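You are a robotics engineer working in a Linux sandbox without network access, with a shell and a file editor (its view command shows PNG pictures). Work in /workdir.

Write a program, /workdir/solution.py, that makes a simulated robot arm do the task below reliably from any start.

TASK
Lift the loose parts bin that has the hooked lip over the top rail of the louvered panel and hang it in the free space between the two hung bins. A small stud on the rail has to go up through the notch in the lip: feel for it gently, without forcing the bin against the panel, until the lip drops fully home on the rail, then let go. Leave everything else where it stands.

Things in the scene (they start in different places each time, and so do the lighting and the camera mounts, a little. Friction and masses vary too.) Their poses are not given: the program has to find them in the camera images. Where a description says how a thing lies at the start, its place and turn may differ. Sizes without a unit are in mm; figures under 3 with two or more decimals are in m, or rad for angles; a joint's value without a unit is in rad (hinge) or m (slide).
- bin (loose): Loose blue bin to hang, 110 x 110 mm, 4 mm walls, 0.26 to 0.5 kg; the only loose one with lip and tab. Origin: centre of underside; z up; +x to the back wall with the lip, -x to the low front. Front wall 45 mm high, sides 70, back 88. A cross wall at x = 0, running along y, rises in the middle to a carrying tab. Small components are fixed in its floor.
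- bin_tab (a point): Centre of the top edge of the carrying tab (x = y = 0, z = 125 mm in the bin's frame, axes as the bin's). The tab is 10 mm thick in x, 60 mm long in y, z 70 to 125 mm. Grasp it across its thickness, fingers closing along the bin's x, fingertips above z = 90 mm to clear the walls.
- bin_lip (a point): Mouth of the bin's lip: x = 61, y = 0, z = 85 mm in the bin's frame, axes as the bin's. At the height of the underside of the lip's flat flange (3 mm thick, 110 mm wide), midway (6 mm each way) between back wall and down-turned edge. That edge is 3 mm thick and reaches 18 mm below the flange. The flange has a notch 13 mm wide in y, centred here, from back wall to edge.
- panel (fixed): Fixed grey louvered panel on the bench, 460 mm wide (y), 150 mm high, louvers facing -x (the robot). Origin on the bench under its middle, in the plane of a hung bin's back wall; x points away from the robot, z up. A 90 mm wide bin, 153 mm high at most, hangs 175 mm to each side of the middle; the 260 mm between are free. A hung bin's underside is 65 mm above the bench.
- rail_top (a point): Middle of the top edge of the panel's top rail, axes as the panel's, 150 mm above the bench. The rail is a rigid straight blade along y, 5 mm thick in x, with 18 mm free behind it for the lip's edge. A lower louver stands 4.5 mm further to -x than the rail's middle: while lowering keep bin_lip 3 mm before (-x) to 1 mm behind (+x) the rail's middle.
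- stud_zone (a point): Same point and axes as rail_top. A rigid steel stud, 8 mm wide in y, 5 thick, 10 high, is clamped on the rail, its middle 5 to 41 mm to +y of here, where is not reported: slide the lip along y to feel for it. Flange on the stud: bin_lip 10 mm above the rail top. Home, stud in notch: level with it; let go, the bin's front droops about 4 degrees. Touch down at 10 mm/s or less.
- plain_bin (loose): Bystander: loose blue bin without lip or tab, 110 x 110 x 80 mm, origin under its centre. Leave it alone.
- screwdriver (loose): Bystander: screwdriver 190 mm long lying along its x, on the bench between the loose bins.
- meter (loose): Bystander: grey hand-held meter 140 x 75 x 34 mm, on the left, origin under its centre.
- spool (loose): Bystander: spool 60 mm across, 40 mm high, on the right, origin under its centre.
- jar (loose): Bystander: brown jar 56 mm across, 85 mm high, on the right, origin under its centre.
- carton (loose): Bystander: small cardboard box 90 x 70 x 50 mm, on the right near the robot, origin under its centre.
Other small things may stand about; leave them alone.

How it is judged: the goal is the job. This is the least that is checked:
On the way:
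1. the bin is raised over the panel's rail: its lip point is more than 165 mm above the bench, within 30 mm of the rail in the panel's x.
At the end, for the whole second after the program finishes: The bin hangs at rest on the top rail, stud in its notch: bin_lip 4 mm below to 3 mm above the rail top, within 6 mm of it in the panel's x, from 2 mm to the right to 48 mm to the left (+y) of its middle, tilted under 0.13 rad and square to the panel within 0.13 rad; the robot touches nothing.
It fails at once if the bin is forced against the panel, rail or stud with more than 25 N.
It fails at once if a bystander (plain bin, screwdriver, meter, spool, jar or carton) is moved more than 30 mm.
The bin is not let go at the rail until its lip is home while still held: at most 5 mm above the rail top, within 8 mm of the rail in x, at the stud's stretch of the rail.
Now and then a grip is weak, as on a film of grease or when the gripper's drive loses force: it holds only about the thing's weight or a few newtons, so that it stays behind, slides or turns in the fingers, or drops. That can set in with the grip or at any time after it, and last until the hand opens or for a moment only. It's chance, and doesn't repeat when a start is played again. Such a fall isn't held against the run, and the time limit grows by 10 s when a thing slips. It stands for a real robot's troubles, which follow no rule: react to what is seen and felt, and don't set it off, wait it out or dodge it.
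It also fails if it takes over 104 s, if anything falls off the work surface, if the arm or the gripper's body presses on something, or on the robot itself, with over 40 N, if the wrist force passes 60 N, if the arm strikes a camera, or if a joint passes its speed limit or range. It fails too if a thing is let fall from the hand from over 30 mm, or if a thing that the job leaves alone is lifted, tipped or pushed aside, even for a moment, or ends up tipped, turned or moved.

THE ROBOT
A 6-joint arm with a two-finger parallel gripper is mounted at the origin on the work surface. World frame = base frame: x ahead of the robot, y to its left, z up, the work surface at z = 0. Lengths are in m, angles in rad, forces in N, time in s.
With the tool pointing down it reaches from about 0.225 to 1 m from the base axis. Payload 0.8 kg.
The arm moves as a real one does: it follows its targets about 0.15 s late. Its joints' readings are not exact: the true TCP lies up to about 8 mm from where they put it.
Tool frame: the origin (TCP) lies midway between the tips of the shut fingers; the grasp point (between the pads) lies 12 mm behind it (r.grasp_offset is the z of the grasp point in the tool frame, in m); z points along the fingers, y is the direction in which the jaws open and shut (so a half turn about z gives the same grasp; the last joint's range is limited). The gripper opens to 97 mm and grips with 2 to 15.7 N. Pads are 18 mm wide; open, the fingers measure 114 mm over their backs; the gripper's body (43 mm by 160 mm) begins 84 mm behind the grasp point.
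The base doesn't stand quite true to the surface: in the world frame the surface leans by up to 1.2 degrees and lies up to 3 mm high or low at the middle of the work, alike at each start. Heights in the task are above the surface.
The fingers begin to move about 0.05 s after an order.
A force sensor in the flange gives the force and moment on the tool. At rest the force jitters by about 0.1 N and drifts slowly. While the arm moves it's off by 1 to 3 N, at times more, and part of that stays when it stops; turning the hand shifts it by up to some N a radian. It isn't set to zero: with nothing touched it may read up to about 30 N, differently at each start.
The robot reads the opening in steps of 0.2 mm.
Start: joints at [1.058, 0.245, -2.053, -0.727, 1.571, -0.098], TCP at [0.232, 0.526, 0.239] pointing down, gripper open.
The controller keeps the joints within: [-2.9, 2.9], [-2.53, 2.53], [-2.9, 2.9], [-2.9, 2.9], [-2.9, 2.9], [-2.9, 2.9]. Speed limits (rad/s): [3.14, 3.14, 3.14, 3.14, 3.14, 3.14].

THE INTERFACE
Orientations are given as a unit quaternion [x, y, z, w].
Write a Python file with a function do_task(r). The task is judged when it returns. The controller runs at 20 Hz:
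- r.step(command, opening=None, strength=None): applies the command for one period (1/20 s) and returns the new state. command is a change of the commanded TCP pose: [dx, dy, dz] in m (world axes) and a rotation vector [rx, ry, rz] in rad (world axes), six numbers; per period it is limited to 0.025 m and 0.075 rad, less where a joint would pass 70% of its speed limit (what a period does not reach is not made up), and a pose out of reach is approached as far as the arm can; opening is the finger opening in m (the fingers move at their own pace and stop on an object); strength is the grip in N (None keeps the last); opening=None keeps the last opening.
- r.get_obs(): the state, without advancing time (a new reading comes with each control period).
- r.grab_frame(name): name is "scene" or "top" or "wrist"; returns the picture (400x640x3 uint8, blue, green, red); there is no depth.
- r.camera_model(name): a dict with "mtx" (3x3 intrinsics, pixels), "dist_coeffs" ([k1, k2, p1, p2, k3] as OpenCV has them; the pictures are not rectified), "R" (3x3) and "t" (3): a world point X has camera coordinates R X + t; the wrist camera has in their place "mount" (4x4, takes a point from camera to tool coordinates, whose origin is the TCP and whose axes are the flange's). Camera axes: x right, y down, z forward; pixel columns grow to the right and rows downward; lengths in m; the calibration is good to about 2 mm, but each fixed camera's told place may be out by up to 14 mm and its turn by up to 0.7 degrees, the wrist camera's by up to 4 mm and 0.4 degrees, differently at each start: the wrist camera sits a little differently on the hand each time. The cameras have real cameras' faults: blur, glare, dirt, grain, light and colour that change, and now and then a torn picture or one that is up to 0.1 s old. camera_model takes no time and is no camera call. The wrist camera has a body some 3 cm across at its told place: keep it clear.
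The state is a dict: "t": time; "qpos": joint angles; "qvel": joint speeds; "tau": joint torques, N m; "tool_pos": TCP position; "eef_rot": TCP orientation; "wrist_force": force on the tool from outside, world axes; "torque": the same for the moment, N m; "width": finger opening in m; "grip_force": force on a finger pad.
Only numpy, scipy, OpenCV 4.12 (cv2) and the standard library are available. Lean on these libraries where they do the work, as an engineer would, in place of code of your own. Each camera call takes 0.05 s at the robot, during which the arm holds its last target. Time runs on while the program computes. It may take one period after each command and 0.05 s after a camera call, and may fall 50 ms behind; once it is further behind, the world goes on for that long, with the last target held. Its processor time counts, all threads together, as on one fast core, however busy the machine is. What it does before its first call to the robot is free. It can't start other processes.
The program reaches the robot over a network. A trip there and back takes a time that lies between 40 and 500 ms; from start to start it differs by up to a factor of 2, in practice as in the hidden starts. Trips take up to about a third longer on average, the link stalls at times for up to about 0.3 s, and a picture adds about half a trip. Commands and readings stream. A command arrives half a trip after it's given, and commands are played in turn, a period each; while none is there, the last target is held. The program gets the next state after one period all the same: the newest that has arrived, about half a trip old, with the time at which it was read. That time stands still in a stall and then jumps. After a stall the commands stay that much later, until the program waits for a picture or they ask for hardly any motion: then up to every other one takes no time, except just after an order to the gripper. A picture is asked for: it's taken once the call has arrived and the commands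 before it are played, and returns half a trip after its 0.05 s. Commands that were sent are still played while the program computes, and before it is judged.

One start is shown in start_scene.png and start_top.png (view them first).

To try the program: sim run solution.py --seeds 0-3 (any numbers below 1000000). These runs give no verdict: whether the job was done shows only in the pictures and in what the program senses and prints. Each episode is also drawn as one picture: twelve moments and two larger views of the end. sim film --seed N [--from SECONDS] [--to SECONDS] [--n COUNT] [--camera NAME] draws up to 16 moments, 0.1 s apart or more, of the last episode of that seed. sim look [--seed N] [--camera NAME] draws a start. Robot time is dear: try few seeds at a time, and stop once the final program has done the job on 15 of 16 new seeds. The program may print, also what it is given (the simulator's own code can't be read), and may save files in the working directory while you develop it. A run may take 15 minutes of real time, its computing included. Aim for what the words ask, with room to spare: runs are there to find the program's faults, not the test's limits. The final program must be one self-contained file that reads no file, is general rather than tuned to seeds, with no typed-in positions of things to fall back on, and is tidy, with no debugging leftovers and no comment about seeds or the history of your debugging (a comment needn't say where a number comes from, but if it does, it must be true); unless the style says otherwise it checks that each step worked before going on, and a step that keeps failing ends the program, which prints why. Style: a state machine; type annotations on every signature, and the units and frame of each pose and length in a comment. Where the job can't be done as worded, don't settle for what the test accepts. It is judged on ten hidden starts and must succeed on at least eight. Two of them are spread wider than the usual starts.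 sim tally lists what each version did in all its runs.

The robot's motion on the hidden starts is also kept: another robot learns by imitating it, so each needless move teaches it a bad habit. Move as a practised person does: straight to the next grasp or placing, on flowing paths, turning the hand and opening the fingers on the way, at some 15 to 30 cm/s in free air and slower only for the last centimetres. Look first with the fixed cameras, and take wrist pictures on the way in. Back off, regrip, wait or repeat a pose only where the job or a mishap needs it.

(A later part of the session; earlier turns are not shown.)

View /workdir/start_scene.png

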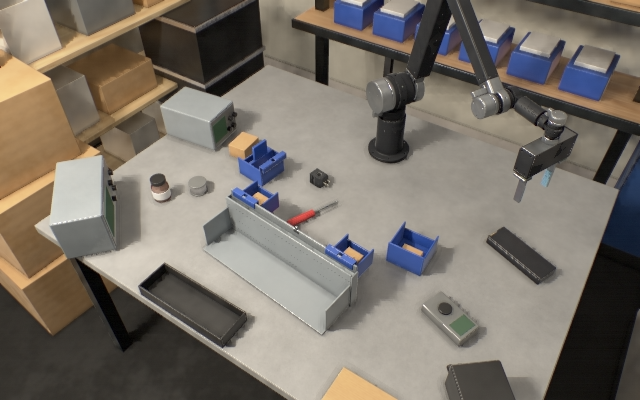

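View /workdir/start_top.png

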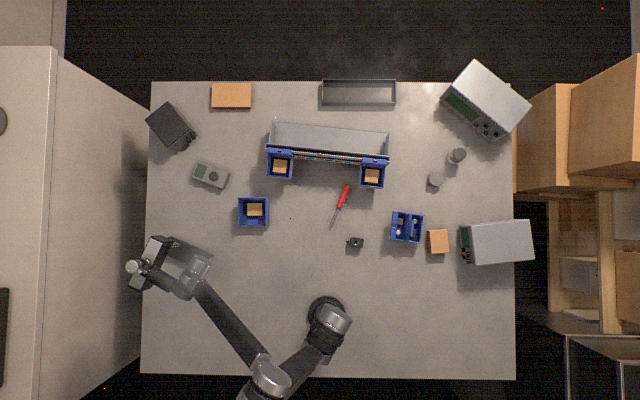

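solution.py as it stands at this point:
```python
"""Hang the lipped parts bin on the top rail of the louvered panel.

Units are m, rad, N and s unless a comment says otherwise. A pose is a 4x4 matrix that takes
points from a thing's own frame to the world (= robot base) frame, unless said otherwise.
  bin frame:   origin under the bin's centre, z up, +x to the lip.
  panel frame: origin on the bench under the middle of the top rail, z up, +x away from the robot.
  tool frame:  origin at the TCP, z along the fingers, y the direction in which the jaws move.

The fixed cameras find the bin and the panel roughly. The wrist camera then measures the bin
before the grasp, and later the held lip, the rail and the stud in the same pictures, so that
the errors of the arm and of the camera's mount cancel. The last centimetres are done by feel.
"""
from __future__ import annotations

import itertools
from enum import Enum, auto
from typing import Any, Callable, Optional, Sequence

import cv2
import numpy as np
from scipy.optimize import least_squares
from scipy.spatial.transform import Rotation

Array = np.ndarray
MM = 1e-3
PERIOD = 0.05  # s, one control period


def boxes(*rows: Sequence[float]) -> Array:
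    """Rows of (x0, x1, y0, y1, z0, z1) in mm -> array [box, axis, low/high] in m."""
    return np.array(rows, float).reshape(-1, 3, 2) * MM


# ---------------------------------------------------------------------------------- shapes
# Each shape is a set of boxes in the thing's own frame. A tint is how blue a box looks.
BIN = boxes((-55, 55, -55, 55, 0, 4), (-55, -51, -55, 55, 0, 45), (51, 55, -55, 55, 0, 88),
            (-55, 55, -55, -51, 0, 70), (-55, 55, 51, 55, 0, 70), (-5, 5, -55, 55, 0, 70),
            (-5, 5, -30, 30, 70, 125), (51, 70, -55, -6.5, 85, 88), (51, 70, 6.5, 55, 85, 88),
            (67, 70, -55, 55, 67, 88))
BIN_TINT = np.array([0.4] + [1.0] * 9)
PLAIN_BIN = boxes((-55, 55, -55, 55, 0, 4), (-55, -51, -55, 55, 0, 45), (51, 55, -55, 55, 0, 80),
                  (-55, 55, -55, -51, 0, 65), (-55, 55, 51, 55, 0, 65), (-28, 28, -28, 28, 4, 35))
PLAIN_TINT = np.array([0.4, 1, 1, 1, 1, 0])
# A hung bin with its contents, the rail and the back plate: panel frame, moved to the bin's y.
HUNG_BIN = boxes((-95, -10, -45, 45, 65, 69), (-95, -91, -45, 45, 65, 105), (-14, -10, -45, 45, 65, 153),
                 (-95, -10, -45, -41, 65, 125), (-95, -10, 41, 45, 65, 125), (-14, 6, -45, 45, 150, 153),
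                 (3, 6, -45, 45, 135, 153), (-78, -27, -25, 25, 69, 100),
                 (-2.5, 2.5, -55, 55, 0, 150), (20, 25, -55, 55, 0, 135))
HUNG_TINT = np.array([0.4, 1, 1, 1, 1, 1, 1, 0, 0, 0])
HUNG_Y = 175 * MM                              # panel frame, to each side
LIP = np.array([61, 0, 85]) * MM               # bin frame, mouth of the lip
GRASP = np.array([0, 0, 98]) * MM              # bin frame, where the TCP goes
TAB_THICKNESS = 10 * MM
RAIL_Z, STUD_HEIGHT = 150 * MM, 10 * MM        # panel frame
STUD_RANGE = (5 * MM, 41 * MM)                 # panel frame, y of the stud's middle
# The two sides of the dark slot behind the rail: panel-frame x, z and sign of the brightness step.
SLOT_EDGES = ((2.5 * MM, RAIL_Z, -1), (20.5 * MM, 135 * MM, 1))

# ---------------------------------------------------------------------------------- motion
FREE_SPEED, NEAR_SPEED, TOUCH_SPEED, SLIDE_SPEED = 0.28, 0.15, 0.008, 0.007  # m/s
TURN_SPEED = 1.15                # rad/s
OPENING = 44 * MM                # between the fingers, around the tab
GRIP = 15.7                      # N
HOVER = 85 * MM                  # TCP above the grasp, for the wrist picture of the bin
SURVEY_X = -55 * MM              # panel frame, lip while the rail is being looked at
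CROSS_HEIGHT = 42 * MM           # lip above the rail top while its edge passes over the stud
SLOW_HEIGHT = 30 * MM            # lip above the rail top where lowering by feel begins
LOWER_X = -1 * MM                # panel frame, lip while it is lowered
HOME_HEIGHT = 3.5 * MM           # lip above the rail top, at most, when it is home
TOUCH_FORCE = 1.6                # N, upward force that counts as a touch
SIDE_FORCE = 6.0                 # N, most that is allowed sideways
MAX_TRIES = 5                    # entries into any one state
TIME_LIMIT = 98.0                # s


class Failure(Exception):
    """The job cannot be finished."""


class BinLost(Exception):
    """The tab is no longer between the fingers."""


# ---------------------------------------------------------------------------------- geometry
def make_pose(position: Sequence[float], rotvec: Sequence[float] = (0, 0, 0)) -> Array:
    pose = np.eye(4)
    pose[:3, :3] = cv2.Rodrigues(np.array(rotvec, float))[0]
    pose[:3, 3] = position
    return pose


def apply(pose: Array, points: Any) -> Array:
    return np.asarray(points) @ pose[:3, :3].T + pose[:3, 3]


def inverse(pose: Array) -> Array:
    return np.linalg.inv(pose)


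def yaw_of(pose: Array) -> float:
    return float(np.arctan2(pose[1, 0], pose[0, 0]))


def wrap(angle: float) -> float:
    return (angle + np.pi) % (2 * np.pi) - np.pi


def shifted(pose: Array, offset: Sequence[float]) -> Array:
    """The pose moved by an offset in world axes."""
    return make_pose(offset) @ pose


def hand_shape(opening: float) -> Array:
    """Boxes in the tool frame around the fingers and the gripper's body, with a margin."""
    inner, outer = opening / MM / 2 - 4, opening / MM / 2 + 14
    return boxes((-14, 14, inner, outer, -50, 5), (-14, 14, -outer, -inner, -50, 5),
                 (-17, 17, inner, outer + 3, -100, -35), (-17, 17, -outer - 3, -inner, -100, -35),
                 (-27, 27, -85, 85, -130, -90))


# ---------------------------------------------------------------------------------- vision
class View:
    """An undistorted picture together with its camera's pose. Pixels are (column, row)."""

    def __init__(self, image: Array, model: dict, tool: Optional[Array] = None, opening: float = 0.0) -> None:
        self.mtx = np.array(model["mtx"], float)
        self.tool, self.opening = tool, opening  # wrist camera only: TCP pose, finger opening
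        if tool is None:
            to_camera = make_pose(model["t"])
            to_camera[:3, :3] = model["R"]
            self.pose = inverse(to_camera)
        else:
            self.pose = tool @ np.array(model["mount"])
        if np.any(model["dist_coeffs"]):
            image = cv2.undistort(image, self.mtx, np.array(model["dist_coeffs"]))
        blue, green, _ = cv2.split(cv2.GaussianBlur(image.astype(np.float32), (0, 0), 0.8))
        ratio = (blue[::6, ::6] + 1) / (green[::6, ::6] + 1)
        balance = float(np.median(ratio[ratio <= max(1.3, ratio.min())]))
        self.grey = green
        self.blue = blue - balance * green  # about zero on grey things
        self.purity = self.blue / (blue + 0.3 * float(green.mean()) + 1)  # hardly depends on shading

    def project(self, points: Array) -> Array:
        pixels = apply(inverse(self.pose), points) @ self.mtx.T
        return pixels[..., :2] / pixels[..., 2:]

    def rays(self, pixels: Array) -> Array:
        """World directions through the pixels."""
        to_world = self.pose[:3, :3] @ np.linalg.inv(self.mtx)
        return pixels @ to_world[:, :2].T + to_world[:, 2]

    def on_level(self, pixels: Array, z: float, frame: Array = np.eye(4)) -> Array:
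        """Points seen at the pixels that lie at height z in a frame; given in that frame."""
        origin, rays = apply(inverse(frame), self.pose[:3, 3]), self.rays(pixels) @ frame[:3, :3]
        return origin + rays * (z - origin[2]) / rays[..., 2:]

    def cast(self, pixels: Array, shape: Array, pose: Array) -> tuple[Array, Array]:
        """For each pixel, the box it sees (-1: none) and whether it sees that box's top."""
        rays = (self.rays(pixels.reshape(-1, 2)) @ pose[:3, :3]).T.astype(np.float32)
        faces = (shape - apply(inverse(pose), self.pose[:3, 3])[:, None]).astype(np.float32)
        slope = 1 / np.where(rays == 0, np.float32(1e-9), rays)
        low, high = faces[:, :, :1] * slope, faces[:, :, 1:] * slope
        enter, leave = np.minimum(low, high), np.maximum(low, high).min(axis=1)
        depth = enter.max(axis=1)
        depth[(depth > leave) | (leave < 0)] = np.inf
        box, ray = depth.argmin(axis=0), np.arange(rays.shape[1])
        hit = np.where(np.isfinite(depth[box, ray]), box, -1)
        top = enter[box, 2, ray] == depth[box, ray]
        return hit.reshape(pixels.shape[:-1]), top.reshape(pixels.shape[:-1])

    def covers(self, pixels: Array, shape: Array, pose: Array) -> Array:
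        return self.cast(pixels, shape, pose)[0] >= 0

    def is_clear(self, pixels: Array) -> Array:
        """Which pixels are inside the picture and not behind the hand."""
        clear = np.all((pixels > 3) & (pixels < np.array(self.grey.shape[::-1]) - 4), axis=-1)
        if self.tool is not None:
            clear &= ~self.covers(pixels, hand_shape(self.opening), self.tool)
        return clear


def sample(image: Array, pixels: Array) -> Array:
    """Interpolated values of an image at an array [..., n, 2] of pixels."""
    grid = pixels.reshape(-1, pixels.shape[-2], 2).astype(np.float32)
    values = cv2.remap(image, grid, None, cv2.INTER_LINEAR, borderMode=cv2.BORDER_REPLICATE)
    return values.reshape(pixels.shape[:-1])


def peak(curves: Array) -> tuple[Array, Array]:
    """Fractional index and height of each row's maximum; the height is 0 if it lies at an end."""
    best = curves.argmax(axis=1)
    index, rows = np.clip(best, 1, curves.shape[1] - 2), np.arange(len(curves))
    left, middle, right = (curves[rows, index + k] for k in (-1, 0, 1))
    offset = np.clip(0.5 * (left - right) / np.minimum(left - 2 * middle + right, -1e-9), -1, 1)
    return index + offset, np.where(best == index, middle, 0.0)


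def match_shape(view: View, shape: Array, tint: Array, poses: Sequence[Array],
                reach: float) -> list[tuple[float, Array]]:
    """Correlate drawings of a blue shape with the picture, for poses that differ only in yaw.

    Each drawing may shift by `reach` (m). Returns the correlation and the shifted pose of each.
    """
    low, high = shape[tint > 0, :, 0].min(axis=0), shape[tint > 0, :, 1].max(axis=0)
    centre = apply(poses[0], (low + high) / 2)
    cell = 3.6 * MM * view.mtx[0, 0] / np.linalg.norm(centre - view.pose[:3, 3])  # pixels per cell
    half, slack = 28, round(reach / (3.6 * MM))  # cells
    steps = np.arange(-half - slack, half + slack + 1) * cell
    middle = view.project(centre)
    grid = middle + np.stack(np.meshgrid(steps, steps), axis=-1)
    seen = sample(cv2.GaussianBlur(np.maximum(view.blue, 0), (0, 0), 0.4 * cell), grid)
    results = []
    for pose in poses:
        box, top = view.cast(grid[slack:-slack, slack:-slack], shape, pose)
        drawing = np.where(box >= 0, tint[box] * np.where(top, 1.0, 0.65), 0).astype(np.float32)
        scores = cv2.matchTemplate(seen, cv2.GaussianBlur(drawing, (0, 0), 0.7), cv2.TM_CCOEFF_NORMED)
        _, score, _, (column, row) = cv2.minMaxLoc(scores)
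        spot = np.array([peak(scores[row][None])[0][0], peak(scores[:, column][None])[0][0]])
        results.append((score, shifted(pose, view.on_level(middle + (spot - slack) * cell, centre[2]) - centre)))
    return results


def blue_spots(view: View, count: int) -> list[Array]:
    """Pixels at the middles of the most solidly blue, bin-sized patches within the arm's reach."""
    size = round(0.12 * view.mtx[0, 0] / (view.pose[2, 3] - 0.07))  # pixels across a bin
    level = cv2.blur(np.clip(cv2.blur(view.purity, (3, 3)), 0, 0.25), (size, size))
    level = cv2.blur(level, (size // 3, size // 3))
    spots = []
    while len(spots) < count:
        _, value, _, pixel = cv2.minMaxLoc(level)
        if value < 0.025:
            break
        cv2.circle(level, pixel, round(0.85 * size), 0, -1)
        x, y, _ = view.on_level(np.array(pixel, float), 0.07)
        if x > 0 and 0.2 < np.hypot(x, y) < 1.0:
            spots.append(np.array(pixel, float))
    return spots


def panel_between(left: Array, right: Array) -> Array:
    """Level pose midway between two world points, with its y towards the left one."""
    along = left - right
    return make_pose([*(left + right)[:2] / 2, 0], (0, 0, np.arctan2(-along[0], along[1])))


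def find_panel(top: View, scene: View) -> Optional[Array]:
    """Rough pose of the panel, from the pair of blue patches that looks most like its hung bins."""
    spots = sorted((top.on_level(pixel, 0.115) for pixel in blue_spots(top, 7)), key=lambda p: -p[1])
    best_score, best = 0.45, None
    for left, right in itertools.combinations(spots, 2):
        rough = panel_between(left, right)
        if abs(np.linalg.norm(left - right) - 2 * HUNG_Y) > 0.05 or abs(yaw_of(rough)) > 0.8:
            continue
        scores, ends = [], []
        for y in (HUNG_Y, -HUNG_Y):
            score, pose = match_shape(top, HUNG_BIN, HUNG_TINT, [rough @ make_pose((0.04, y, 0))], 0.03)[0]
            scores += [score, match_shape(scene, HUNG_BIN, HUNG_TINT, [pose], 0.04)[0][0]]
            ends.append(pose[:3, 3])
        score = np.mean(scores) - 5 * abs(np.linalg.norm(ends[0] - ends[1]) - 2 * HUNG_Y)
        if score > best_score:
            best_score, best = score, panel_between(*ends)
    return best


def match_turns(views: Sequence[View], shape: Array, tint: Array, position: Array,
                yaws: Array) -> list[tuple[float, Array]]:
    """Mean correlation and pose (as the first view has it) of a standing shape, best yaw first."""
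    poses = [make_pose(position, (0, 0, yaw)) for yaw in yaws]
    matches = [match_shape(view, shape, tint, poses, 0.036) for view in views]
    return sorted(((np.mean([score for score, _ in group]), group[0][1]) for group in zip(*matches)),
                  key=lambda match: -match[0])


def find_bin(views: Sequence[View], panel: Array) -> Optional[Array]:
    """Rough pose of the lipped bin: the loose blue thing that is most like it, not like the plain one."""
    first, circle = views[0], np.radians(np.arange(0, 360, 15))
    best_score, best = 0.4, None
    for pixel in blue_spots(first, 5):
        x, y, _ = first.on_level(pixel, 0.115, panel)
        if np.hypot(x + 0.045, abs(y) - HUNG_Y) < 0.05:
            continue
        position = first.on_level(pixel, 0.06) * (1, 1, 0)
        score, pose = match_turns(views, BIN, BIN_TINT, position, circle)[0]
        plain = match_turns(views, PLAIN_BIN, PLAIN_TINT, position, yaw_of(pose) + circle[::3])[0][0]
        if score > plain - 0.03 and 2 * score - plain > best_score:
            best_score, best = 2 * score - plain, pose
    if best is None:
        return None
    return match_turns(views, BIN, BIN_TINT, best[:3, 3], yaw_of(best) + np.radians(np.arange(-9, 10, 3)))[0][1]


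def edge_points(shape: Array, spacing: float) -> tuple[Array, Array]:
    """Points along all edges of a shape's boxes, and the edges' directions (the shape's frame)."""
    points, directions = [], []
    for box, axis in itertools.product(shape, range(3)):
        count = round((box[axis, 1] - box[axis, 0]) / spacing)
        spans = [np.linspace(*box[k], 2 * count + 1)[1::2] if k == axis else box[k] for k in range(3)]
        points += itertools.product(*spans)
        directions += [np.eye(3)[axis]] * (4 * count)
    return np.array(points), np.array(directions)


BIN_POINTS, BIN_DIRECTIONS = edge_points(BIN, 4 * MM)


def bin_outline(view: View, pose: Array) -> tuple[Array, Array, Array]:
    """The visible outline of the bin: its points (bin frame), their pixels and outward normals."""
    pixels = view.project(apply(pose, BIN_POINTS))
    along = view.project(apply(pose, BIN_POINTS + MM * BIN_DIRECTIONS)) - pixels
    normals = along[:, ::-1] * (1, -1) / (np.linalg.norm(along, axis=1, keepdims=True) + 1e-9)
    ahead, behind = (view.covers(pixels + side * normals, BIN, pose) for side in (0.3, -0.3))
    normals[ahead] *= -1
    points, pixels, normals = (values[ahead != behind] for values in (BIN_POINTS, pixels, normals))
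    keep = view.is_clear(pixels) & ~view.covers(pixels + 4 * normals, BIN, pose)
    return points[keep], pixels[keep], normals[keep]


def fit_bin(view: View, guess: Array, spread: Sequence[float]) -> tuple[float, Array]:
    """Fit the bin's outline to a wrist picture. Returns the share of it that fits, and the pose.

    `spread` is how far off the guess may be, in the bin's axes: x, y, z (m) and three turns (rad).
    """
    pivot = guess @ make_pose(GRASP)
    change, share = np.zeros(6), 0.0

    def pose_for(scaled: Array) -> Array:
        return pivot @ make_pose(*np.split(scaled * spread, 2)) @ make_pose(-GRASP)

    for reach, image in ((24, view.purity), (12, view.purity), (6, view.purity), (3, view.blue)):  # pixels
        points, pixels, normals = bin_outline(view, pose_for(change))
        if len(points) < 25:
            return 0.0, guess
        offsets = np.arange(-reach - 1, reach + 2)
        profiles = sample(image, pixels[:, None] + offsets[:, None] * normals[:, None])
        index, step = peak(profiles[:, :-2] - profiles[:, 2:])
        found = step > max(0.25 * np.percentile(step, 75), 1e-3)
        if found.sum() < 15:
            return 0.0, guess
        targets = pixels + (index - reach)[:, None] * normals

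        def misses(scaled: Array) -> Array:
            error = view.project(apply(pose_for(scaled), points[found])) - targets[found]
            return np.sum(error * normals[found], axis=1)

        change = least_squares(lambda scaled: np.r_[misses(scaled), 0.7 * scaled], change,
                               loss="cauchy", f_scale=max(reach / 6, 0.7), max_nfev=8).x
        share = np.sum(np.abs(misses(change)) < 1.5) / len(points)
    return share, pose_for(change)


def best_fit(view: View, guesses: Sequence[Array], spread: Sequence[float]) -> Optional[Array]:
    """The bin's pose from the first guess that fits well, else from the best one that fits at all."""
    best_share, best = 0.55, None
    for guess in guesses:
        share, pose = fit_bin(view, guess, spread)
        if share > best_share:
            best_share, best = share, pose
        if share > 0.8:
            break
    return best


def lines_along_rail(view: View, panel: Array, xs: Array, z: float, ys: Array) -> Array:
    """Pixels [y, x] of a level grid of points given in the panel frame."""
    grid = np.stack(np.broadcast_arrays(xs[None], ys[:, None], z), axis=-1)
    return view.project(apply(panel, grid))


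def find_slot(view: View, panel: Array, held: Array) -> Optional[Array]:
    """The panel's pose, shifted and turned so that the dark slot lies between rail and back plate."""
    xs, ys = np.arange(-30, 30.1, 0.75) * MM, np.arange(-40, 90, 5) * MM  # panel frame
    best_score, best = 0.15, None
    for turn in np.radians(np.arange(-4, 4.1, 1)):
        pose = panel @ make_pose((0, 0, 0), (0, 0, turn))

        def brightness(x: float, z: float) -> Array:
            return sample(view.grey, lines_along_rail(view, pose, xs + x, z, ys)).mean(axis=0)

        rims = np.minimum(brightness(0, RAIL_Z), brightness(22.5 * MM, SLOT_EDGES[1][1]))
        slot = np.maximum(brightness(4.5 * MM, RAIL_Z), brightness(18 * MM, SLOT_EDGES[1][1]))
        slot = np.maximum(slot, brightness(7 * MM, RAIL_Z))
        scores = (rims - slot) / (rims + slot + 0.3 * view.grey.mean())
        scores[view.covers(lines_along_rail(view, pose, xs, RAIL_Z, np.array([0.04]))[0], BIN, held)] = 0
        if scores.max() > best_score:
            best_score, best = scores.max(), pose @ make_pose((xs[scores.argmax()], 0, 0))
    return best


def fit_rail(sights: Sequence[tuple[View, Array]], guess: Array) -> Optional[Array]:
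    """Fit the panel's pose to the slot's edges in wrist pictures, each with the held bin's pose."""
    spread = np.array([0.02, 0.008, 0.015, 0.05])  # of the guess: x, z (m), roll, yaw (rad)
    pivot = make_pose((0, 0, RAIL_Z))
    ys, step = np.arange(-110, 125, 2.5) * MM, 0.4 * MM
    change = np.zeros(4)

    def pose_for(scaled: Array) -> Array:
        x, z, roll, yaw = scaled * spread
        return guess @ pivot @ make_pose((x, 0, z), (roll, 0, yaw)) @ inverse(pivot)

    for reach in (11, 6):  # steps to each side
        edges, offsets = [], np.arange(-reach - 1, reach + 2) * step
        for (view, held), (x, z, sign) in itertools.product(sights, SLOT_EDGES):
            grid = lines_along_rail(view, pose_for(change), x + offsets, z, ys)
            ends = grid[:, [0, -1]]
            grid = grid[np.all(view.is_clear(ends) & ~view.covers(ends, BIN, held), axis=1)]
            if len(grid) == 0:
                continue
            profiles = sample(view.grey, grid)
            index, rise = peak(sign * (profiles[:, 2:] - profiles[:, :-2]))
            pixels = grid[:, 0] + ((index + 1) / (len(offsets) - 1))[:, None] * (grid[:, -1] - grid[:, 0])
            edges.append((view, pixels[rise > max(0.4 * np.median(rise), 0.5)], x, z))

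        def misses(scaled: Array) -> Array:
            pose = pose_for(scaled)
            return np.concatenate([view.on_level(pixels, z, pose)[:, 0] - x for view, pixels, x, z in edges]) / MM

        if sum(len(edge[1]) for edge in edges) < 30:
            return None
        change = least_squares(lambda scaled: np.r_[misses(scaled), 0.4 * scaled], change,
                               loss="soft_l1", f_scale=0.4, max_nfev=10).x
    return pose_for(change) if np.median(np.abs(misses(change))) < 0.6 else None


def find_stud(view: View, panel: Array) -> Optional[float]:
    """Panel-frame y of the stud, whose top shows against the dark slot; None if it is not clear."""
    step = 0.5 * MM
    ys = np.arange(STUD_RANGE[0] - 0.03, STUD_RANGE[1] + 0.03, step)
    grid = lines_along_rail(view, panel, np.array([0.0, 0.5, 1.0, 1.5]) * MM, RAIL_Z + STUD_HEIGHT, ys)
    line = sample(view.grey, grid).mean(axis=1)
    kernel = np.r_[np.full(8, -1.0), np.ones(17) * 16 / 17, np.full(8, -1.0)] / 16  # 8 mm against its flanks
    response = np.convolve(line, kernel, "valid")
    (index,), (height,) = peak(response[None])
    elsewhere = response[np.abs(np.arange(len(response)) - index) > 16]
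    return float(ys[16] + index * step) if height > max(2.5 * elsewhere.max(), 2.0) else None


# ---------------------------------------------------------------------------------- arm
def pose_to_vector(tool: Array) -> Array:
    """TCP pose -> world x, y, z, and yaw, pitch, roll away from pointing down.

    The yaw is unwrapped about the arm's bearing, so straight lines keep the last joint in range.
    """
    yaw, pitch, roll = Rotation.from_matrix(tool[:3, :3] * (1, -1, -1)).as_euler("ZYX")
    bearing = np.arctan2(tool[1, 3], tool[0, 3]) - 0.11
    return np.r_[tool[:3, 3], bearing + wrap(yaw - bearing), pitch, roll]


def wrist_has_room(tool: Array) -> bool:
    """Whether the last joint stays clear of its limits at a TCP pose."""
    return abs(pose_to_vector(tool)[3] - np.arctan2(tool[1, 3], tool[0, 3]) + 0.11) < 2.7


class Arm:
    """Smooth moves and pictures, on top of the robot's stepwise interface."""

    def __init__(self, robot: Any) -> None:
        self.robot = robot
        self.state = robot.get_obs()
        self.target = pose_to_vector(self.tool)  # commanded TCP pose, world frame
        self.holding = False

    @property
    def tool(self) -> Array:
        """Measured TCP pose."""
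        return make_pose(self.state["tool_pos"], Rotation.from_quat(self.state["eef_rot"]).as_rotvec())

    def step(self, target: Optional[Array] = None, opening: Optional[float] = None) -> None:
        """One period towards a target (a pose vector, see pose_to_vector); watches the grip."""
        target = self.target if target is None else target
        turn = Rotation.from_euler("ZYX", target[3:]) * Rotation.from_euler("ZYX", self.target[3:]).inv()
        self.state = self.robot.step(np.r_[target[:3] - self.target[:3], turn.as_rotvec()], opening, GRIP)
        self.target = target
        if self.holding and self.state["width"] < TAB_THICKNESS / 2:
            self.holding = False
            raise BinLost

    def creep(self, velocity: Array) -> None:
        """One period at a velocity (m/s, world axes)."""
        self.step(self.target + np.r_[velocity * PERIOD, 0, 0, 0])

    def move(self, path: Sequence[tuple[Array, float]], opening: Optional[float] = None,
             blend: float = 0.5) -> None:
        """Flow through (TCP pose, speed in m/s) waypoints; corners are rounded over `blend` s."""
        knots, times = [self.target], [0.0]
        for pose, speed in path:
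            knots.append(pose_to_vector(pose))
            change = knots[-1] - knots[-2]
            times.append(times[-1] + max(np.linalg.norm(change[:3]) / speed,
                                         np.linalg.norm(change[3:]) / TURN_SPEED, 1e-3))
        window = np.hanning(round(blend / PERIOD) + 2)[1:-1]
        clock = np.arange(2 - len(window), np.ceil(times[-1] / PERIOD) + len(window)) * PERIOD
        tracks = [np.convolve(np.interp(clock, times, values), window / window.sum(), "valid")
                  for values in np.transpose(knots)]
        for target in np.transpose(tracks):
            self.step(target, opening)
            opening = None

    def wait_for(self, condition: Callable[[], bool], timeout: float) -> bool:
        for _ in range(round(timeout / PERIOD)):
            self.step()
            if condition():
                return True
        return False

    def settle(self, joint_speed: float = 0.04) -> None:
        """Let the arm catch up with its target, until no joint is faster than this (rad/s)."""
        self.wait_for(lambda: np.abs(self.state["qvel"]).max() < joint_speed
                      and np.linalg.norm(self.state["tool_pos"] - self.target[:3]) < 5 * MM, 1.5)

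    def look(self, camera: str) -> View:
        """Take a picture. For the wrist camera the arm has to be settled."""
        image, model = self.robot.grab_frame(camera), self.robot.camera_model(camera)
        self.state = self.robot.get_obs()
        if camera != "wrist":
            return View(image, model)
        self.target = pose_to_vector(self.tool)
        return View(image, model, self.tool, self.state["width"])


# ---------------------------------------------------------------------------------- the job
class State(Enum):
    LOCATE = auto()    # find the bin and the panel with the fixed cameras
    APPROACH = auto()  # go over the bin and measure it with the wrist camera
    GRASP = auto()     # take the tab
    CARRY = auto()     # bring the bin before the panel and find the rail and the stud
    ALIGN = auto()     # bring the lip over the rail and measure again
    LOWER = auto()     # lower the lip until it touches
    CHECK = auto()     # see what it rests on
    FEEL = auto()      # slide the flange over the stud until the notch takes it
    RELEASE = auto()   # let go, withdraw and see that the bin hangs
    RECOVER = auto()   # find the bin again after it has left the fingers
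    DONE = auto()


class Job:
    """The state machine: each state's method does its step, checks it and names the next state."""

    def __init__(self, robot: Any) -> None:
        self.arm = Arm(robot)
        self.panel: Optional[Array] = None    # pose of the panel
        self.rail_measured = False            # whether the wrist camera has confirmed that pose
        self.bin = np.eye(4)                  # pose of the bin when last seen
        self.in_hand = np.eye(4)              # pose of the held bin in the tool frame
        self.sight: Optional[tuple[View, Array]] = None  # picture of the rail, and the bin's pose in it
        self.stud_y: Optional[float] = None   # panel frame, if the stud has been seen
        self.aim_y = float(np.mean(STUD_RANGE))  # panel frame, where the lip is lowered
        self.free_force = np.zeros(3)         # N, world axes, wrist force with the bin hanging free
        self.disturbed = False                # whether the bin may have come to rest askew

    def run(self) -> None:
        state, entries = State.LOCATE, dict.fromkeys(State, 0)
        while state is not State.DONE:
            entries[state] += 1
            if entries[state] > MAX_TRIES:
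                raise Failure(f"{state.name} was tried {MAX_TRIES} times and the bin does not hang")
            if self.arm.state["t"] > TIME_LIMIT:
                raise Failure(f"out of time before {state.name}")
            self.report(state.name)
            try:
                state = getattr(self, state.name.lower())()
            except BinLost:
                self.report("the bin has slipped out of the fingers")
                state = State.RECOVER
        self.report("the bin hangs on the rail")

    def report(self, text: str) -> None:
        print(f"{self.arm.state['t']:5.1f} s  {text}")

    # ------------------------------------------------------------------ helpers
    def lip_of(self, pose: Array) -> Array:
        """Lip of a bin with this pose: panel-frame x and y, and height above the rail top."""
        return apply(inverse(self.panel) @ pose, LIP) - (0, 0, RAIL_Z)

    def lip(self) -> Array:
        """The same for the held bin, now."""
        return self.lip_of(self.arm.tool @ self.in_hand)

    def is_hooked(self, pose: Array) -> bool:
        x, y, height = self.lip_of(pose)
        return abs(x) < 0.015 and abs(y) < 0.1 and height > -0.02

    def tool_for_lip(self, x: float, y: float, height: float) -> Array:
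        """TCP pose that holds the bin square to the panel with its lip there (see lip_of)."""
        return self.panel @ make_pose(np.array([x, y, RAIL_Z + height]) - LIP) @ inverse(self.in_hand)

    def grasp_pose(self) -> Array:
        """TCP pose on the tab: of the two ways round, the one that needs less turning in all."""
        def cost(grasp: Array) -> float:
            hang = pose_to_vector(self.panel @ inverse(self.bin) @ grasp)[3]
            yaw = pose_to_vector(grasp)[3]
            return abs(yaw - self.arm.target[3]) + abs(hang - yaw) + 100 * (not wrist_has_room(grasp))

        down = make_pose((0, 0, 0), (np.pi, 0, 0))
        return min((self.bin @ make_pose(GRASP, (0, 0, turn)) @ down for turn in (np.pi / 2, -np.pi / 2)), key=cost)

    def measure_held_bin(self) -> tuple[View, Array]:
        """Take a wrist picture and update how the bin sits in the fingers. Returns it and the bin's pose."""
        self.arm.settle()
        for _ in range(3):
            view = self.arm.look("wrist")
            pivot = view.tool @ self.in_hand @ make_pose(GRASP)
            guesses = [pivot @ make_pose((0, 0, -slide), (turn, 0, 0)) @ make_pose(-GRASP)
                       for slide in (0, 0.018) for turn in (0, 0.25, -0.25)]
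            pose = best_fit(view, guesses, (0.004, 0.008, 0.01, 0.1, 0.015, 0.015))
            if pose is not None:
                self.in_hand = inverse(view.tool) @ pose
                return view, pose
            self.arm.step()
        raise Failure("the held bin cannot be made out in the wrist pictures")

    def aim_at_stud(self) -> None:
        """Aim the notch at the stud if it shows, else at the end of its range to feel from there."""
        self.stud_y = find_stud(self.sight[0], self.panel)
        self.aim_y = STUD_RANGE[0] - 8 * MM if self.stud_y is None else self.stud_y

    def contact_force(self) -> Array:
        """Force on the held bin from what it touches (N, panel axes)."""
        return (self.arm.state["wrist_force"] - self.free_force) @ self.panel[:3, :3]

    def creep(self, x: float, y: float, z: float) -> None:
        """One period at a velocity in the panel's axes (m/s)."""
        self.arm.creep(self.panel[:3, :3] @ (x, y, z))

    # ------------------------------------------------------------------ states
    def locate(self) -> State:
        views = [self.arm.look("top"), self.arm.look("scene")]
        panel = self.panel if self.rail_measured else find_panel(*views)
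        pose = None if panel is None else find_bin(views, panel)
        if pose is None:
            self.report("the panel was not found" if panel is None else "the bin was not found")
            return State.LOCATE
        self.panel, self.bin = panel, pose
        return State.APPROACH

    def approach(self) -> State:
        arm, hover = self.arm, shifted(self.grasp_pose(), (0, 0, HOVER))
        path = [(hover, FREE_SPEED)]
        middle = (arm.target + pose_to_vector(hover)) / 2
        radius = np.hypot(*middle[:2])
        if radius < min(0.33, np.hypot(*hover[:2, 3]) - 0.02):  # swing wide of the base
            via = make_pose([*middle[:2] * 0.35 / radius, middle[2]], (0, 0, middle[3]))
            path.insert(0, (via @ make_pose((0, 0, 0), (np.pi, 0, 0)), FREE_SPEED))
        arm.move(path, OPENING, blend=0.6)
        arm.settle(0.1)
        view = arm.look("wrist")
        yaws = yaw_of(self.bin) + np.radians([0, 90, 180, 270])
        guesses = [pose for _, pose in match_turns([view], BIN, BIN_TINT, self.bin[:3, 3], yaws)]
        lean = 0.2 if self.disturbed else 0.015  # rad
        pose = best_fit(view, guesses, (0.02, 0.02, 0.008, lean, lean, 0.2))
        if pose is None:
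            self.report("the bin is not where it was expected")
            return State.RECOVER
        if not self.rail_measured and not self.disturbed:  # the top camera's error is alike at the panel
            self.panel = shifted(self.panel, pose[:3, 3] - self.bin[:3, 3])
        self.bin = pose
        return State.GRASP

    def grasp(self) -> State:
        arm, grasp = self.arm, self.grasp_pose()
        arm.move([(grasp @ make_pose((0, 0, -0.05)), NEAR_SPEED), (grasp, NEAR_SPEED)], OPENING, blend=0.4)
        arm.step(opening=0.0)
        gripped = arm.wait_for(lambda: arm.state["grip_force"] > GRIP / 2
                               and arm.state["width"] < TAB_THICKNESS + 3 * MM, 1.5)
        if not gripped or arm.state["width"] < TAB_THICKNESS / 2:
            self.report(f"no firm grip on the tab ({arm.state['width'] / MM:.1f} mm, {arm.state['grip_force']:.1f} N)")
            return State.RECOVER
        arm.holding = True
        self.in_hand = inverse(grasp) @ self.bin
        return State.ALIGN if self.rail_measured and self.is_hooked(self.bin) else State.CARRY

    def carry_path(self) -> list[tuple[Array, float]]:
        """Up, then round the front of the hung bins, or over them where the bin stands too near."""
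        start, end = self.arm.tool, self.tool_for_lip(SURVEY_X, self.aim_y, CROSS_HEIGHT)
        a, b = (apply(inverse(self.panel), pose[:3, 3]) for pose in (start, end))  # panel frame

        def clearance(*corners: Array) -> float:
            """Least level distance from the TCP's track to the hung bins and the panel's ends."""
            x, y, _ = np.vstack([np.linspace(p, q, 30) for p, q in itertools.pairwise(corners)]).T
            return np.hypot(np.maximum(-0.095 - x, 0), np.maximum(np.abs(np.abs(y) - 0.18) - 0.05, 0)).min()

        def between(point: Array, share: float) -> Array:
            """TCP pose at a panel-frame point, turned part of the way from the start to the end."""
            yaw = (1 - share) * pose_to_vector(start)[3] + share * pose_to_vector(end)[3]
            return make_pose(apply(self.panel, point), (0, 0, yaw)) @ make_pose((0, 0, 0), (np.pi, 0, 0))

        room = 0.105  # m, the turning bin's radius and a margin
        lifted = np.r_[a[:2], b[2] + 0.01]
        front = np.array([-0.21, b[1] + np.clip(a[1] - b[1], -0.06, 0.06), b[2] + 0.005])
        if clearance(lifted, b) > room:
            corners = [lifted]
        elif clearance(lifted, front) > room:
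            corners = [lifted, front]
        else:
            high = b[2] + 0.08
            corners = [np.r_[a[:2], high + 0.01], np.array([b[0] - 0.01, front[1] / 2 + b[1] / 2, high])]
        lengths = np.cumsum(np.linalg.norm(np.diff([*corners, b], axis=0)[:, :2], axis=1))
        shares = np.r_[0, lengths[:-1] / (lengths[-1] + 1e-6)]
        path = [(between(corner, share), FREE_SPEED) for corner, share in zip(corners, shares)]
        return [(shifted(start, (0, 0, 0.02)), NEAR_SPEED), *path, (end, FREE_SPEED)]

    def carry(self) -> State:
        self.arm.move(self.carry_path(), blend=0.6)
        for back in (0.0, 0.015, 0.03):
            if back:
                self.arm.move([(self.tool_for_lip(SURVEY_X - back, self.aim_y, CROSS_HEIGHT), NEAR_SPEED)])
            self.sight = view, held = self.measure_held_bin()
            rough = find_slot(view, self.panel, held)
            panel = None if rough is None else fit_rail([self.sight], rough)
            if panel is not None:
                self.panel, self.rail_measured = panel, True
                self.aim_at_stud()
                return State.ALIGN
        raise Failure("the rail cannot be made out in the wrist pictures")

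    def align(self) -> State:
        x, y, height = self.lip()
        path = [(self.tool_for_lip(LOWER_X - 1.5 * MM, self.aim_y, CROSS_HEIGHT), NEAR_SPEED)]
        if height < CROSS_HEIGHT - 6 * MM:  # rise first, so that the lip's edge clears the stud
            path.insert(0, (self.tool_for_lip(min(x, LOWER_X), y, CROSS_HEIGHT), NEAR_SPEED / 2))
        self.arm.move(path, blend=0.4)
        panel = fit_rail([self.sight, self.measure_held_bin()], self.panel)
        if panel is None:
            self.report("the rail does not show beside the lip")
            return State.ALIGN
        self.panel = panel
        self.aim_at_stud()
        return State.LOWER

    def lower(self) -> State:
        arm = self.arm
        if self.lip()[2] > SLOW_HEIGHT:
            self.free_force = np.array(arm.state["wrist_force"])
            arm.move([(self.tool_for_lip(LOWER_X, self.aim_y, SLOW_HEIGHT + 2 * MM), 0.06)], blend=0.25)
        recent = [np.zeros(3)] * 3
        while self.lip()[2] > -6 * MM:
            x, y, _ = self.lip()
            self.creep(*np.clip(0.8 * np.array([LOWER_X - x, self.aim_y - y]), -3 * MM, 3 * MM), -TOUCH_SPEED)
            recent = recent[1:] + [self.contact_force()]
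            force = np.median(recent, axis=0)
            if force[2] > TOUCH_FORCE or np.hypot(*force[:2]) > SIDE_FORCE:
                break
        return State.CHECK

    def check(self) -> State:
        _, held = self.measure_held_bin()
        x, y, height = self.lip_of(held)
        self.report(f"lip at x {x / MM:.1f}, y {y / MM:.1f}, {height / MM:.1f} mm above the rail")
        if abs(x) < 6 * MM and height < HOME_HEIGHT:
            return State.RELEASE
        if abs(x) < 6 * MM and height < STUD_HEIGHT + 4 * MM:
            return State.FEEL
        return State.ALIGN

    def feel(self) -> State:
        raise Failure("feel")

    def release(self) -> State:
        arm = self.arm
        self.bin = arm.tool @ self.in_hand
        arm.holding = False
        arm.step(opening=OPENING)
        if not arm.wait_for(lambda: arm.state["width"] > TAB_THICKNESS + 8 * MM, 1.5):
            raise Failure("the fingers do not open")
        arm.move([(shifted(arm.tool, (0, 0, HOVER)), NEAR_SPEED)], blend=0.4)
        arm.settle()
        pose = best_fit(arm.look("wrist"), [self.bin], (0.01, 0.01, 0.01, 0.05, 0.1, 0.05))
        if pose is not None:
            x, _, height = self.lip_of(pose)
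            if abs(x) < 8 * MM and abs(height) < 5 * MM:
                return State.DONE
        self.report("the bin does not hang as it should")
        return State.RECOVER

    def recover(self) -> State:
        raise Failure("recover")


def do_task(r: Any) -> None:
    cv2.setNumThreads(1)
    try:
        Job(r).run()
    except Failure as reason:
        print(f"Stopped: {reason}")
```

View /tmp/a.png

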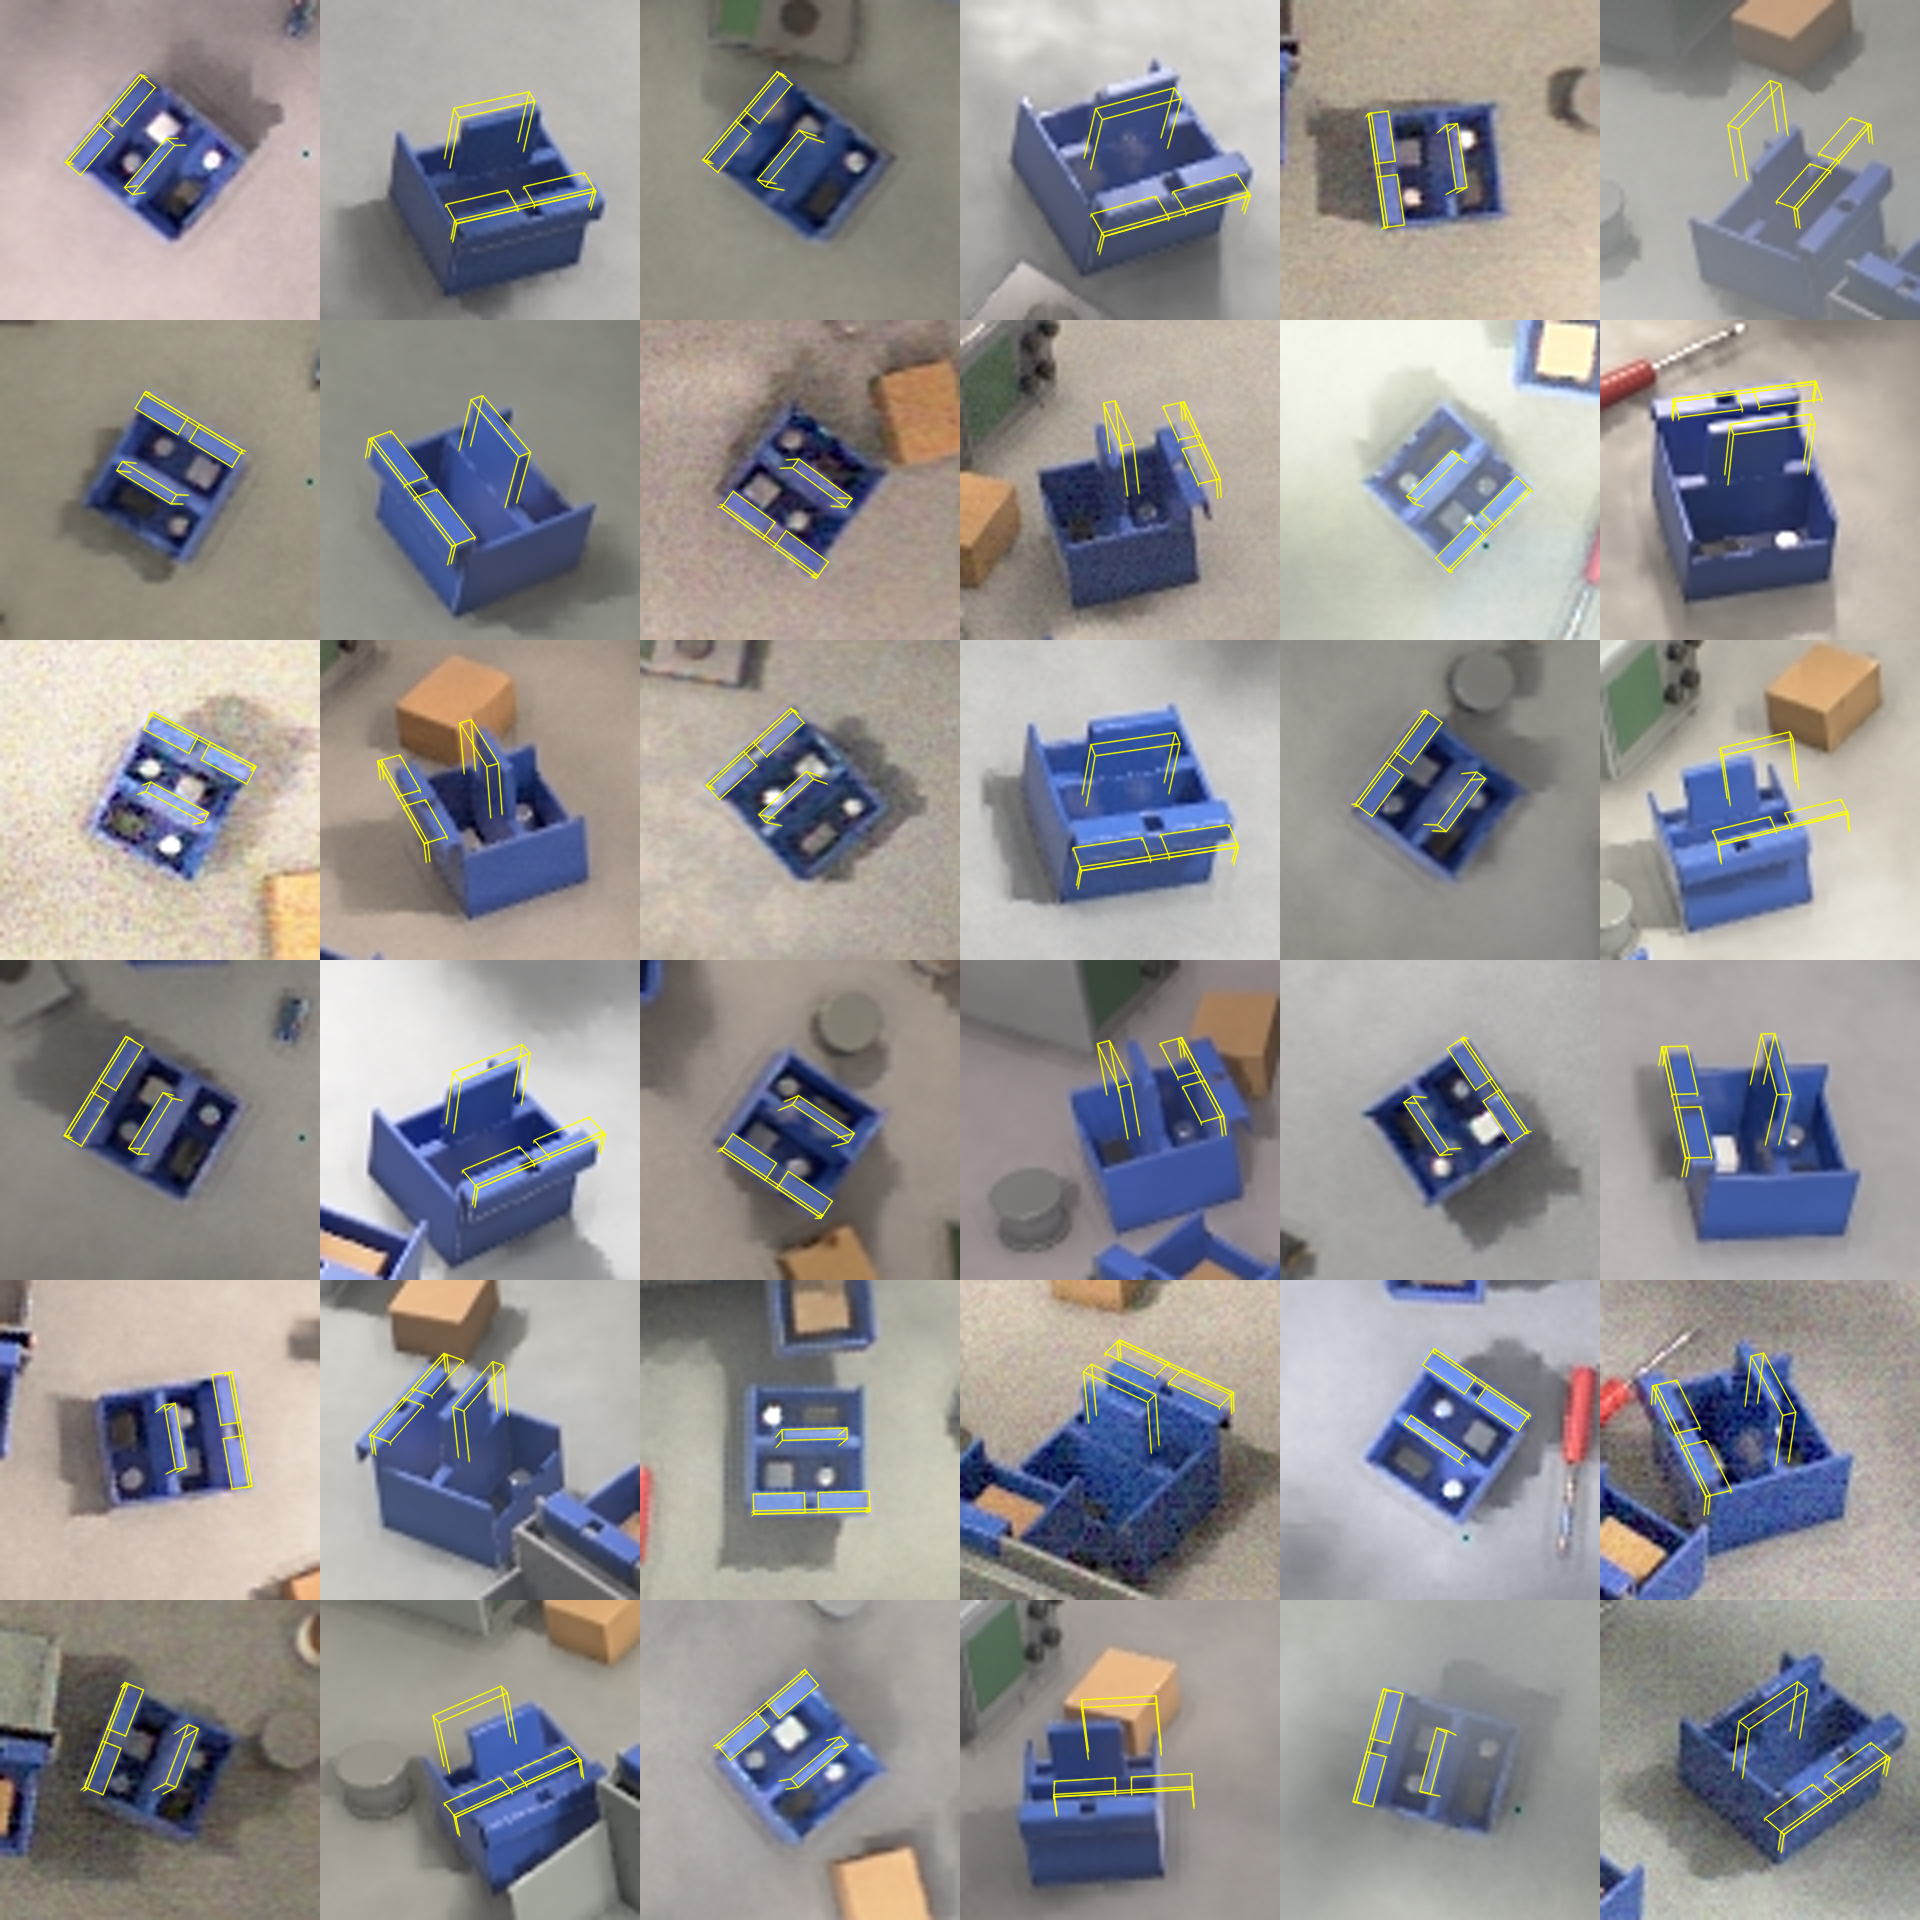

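```bash
cd /workdir; python3 - <<'E'
s=open('solution.py').read()
a=s.index('    first, circle = views[0]'); b=s.index('def edge_points')
s=s[:a]+'''    first = views[:1]
    best_score, best = 0.4, None
    for pixel in blue_spots(views[0], 5):
        x, y, _ = views[0].on_level(pixel, 0.115, panel)
        if np.hypot(x + 0.045, abs(y) - HUNG_Y) < 0.05:
            continue
        position = views[0].on_level(pixel, 0.06) * (1, 1, 0)
        square = match_turns(first, BIN, BIN_TINT, position, np.radians(np.arange(0, 90, 15)))[0][1]
        score, pose = match_turns(views, BIN, BIN_TINT, square[:3, 3], yaw_of(square) + QUARTERS)[0]
        plain = match_turns(views, PLAIN_BIN, PLAIN_TINT, square[:3, 3], yaw_of(square) + QUARTERS)[0][0]
        if score > plain - 0.03 and 2 * score - plain > best_score:
            best_score, best = 2 * score - plain, pose
    if best is None:
        return None
    return match_turns(first, BIN, BIN_TINT, best[:3, 3], yaw_of(best) + np.radians(np.arange(-12, 13, 4)))[0][1]


'''+s[b:]
s=s.replace("PERIOD = 0.05  # s, one control period\n","PERIOD = 0.05  # s, one control period\nQUARTERS = np.arange(4) * np.pi / 2\n")
s=s.replace("yaws = yaw_of(self.bin) + np.radians([0, 90, 180, 270])","yaws = yaw_of(self.bin) + QUARTERS")
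s=s.replace("poses, 0.036)","poses, 0.05)").replace("[pose], 0.04)","[pose], 0.05)")
open('solution.py','w').write(s)
E
OMP_NUM_THREADS=1 python3 /tmp/fx.py | grep data
cat > /tmp/wrap.py <<'E'

import pickle as _pk, time as _tm, traceback as _tb
_L={'steps':[],'frames':[],'ev':[]}
def _spy(name):
    f=globals()[name]
    def g(*a,**k):
        t=_tm.process_time(); o=f(*a,**k)
        _L['ev'].append((name,len(_L['frames'])-1,o,[x for x in a if isinstance(x,np.ndarray)],_tm.process_time()-t)); return o
    globals()[name]=g
for _n in ('fit_bin','fit_rail','find_slot','find_stud','find_panel','find_bin'): _spy(_n)
class _R:
    def __init__(s,r): s.r=r
    def __getattr__(s,n): return getattr(s.r,n)
    def step(s,c,opening=None,strength=None):
        c,opening,strength=_hook(s,c,opening,strength)
        o=s.r.step(c,opening,strength); _L['steps'].append((np.array(c),o,s.job.lip() if s.job.panel is not None else None,_L.get('state'))); return o
    def grab_frame(s,n):
        im=s.r.grab_frame(n); _L['frames'].append((n,im,s.r.camera_model(n),s.r.get_obs())); return im
def _hook(s,c,o,g): return c,o,g
_rep=Job.report
def _report(self,text):
    if text.isupper(): _L['state']=text
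    _rep(self,text)
Job.report=_report
def do_task(r):
    cv2.setNumThreads(1)
    R=_R(r); R.job=Job(R); key=int(abs(r.camera_model('top')['t'][0])*1e7); print('key',key)
    try: R.job.run()
    except Failure as e: print('Stopped',e)
    except Exception: print(_tb.format_exc())
    print('shares',[round(float(e[2][0]),2) for e in _L['ev'] if e[0]=='fit_bin'],'stud',[e[2] and round(e[2]*1000,1) for e in _L['ev'] if e[0]=='find_stud'])
    _pk.dump(_L,open(f'data/r{key}.pkl','wb'))
E
cat > /tmp/dev.sh <<'E'
cd /workdir; cat solution.py /tmp/wrap.py $2 > dev.py; sim run dev.py --seeds $1
E
bash /tmp/dev.sh 1-2
```

```text
data/f134328.pkl 0.11 0.38 [ 0.621 -0.051] -6.7 [0.338 0.262] 49
data/f160067.pkl 0.05 0.4 [0.666 0.056] -8.6 [0.442 0.404] 53
data/f171537.pkl 0.09 0.36 [0.596 0.09 ] -3.3 [ 0.491 -0.284] 93
data/f177960.pkl 0.05 0.28 [ 0.658 -0.067] -8.6 [0.362 0.298] -30
data/f185532.pkl 0.05 0.29 [ 0.672 -0.019] -2.4 [ 0.365 -0.346] 142
data/f197195.pkl 0.05 0.28 [ 0.582 -0.116] -8.6 [0.432 0.188] -135
data/f200219.pkl 0.04 0.31 [ 0.717 -0.026] 4.6 [ 0.397 -0.243] -30
data/f211234.pkl 0.03 0.29 [0.719 0.057] -4.8 [0.474 0.348] 41
data/f258238.pkl 0.03 0.29 [ 0.685 -0.037] -2.7 [ 0.381 -0.339] 52
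data/f272685.pkl 0.07 0.29 [0.647 0.059] 4.7 [0.386 0.244] 60
data/f41229.pkl 0.07 0.3 [ 0.671 -0.011] -5.0 [ 0.447 -0.373] 146
data/f42735.pkl 0.06 0.34 [ 0.64  -0.053] 1.7 [0.351 0.302] -52
data/f51839.pkl 0.08 0.28 [0.587 0.132] -6.6 [ 0.485 -0.231] -82
data/f63879.pkl 0.08 0.3 [ 0.701 -0.007] 7.2 [ 0.54  -0.181] 180
data/f75510.pkl 0.13 0.3 [ 0.681 -0.031] -4.8 [0.464 0.148] -34
data/f89297.pkl 0.07 0.29 [0.577 0.02 ] -8.0 [ 0.546 -0.331] 67
data/p0.pkl 0.05 0.3 [0.673 0.083] 7.9 [ 0.385 -0.324] 37
data/p1.pkl 0.11 0.31 [ 0.699 -0.036] -9.6 [0.433 0.193] 75
seed 1: ran (33.8 s, 1.88 s of it while the program computed)
  peaks (forces smoothed over 0.04 s; joint_speed as a share of its limit): {'wrist_N': 33.66, 'joint_speed': 0.29}
  printed:
    key 307473
      0.0 s  LOCATE
      0.4 s  APPROACH
      4.8 s  GRASP
      6.4 s  CARRY
      9.7 s  ALIGN
     12.3 s  LOWER
     12.6 s  CHECK
     12.9 s  lip at x -9.1, y 17.8, 14.5 mm above the rail
     12.9 s  ALIGN
     15.5 s  LOWER
     15.5 s  CHECK
     16.0 s  lip at x -30.6, y 6.6, -161.2 mm above the rail
     16.0 s  ALIGN
     21.2 s  LOWER
     22.0 s  CHECK
     22.4 s  lip at x 12.4, y 10.7, 2.5 mm above the rail
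     22.4 s  ALIGN
     24.5 s  LOWER
     30.0 s  CHECK
     30.4 s  lip at x -0.3, y 8.4, -18.1 mm above the rail
     30.4 s  RELEASE
     32.4 s  the bin does not hang as it should
     32.4 s  RECOVER
    Stopped recover
    shares [0.97, 0.87, 0.75, 0.8, 0.37, 0.53, 0.8, 0.36, 0.78, 0.77, 0.78, 0.8, 0.32, 0.3, 0.34, 0.31, 0.31, 0.59, 0.59, 0.19, 0.58, 0.58, 0.7, 0.7, 0.71, 0.7, 0.53, 0.67, 0.68, 0.58, 0.51, 0.66, 0.69, 0.49, 0.5, 0.83, 0.86, 0.54, 0.52, 0.68, 0.7, 0.71, 0.6, 0.45] stud [17.8, 13.3, 13.3, 13.7, 13.5]
seed 2: ran (16.52 s, 0.79 s of it while the program computed)
  peaks (forces smoothed over 0.04 s; joint_speed as a share of its limit): {'wrist_N': 34.96, 'joint_speed': 0.46}
  printed:
    key 89297
      0.0 s  LOCATE
      0.5 s  APPROACH
      5.2 s  GRASP
      6.8 s  CARRY
     10.5 s  ALIGN
     13.3 s  LOWER
     13.7 s  CHECK
     14.1 s  lip at x -17.6, y 28.9, 36.7 mm above the rail
     14.1 s  ALIGN
     15.1 s  the bin has slipped out of the fingers
     15.1 s  RECOVER
    Stopped recover
    shares [0.91, 0.75, 0.87, 0.65, 0.77, 0.34, 0.21, 0.79, 0.3, 0.85] stud [32.3, 26.1]
seed 1 drawn, picture: /workdir/pics/film_21_1.png
seed 2 drawn, picture: /workdir/pics/film_21_2.png
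2 run
```

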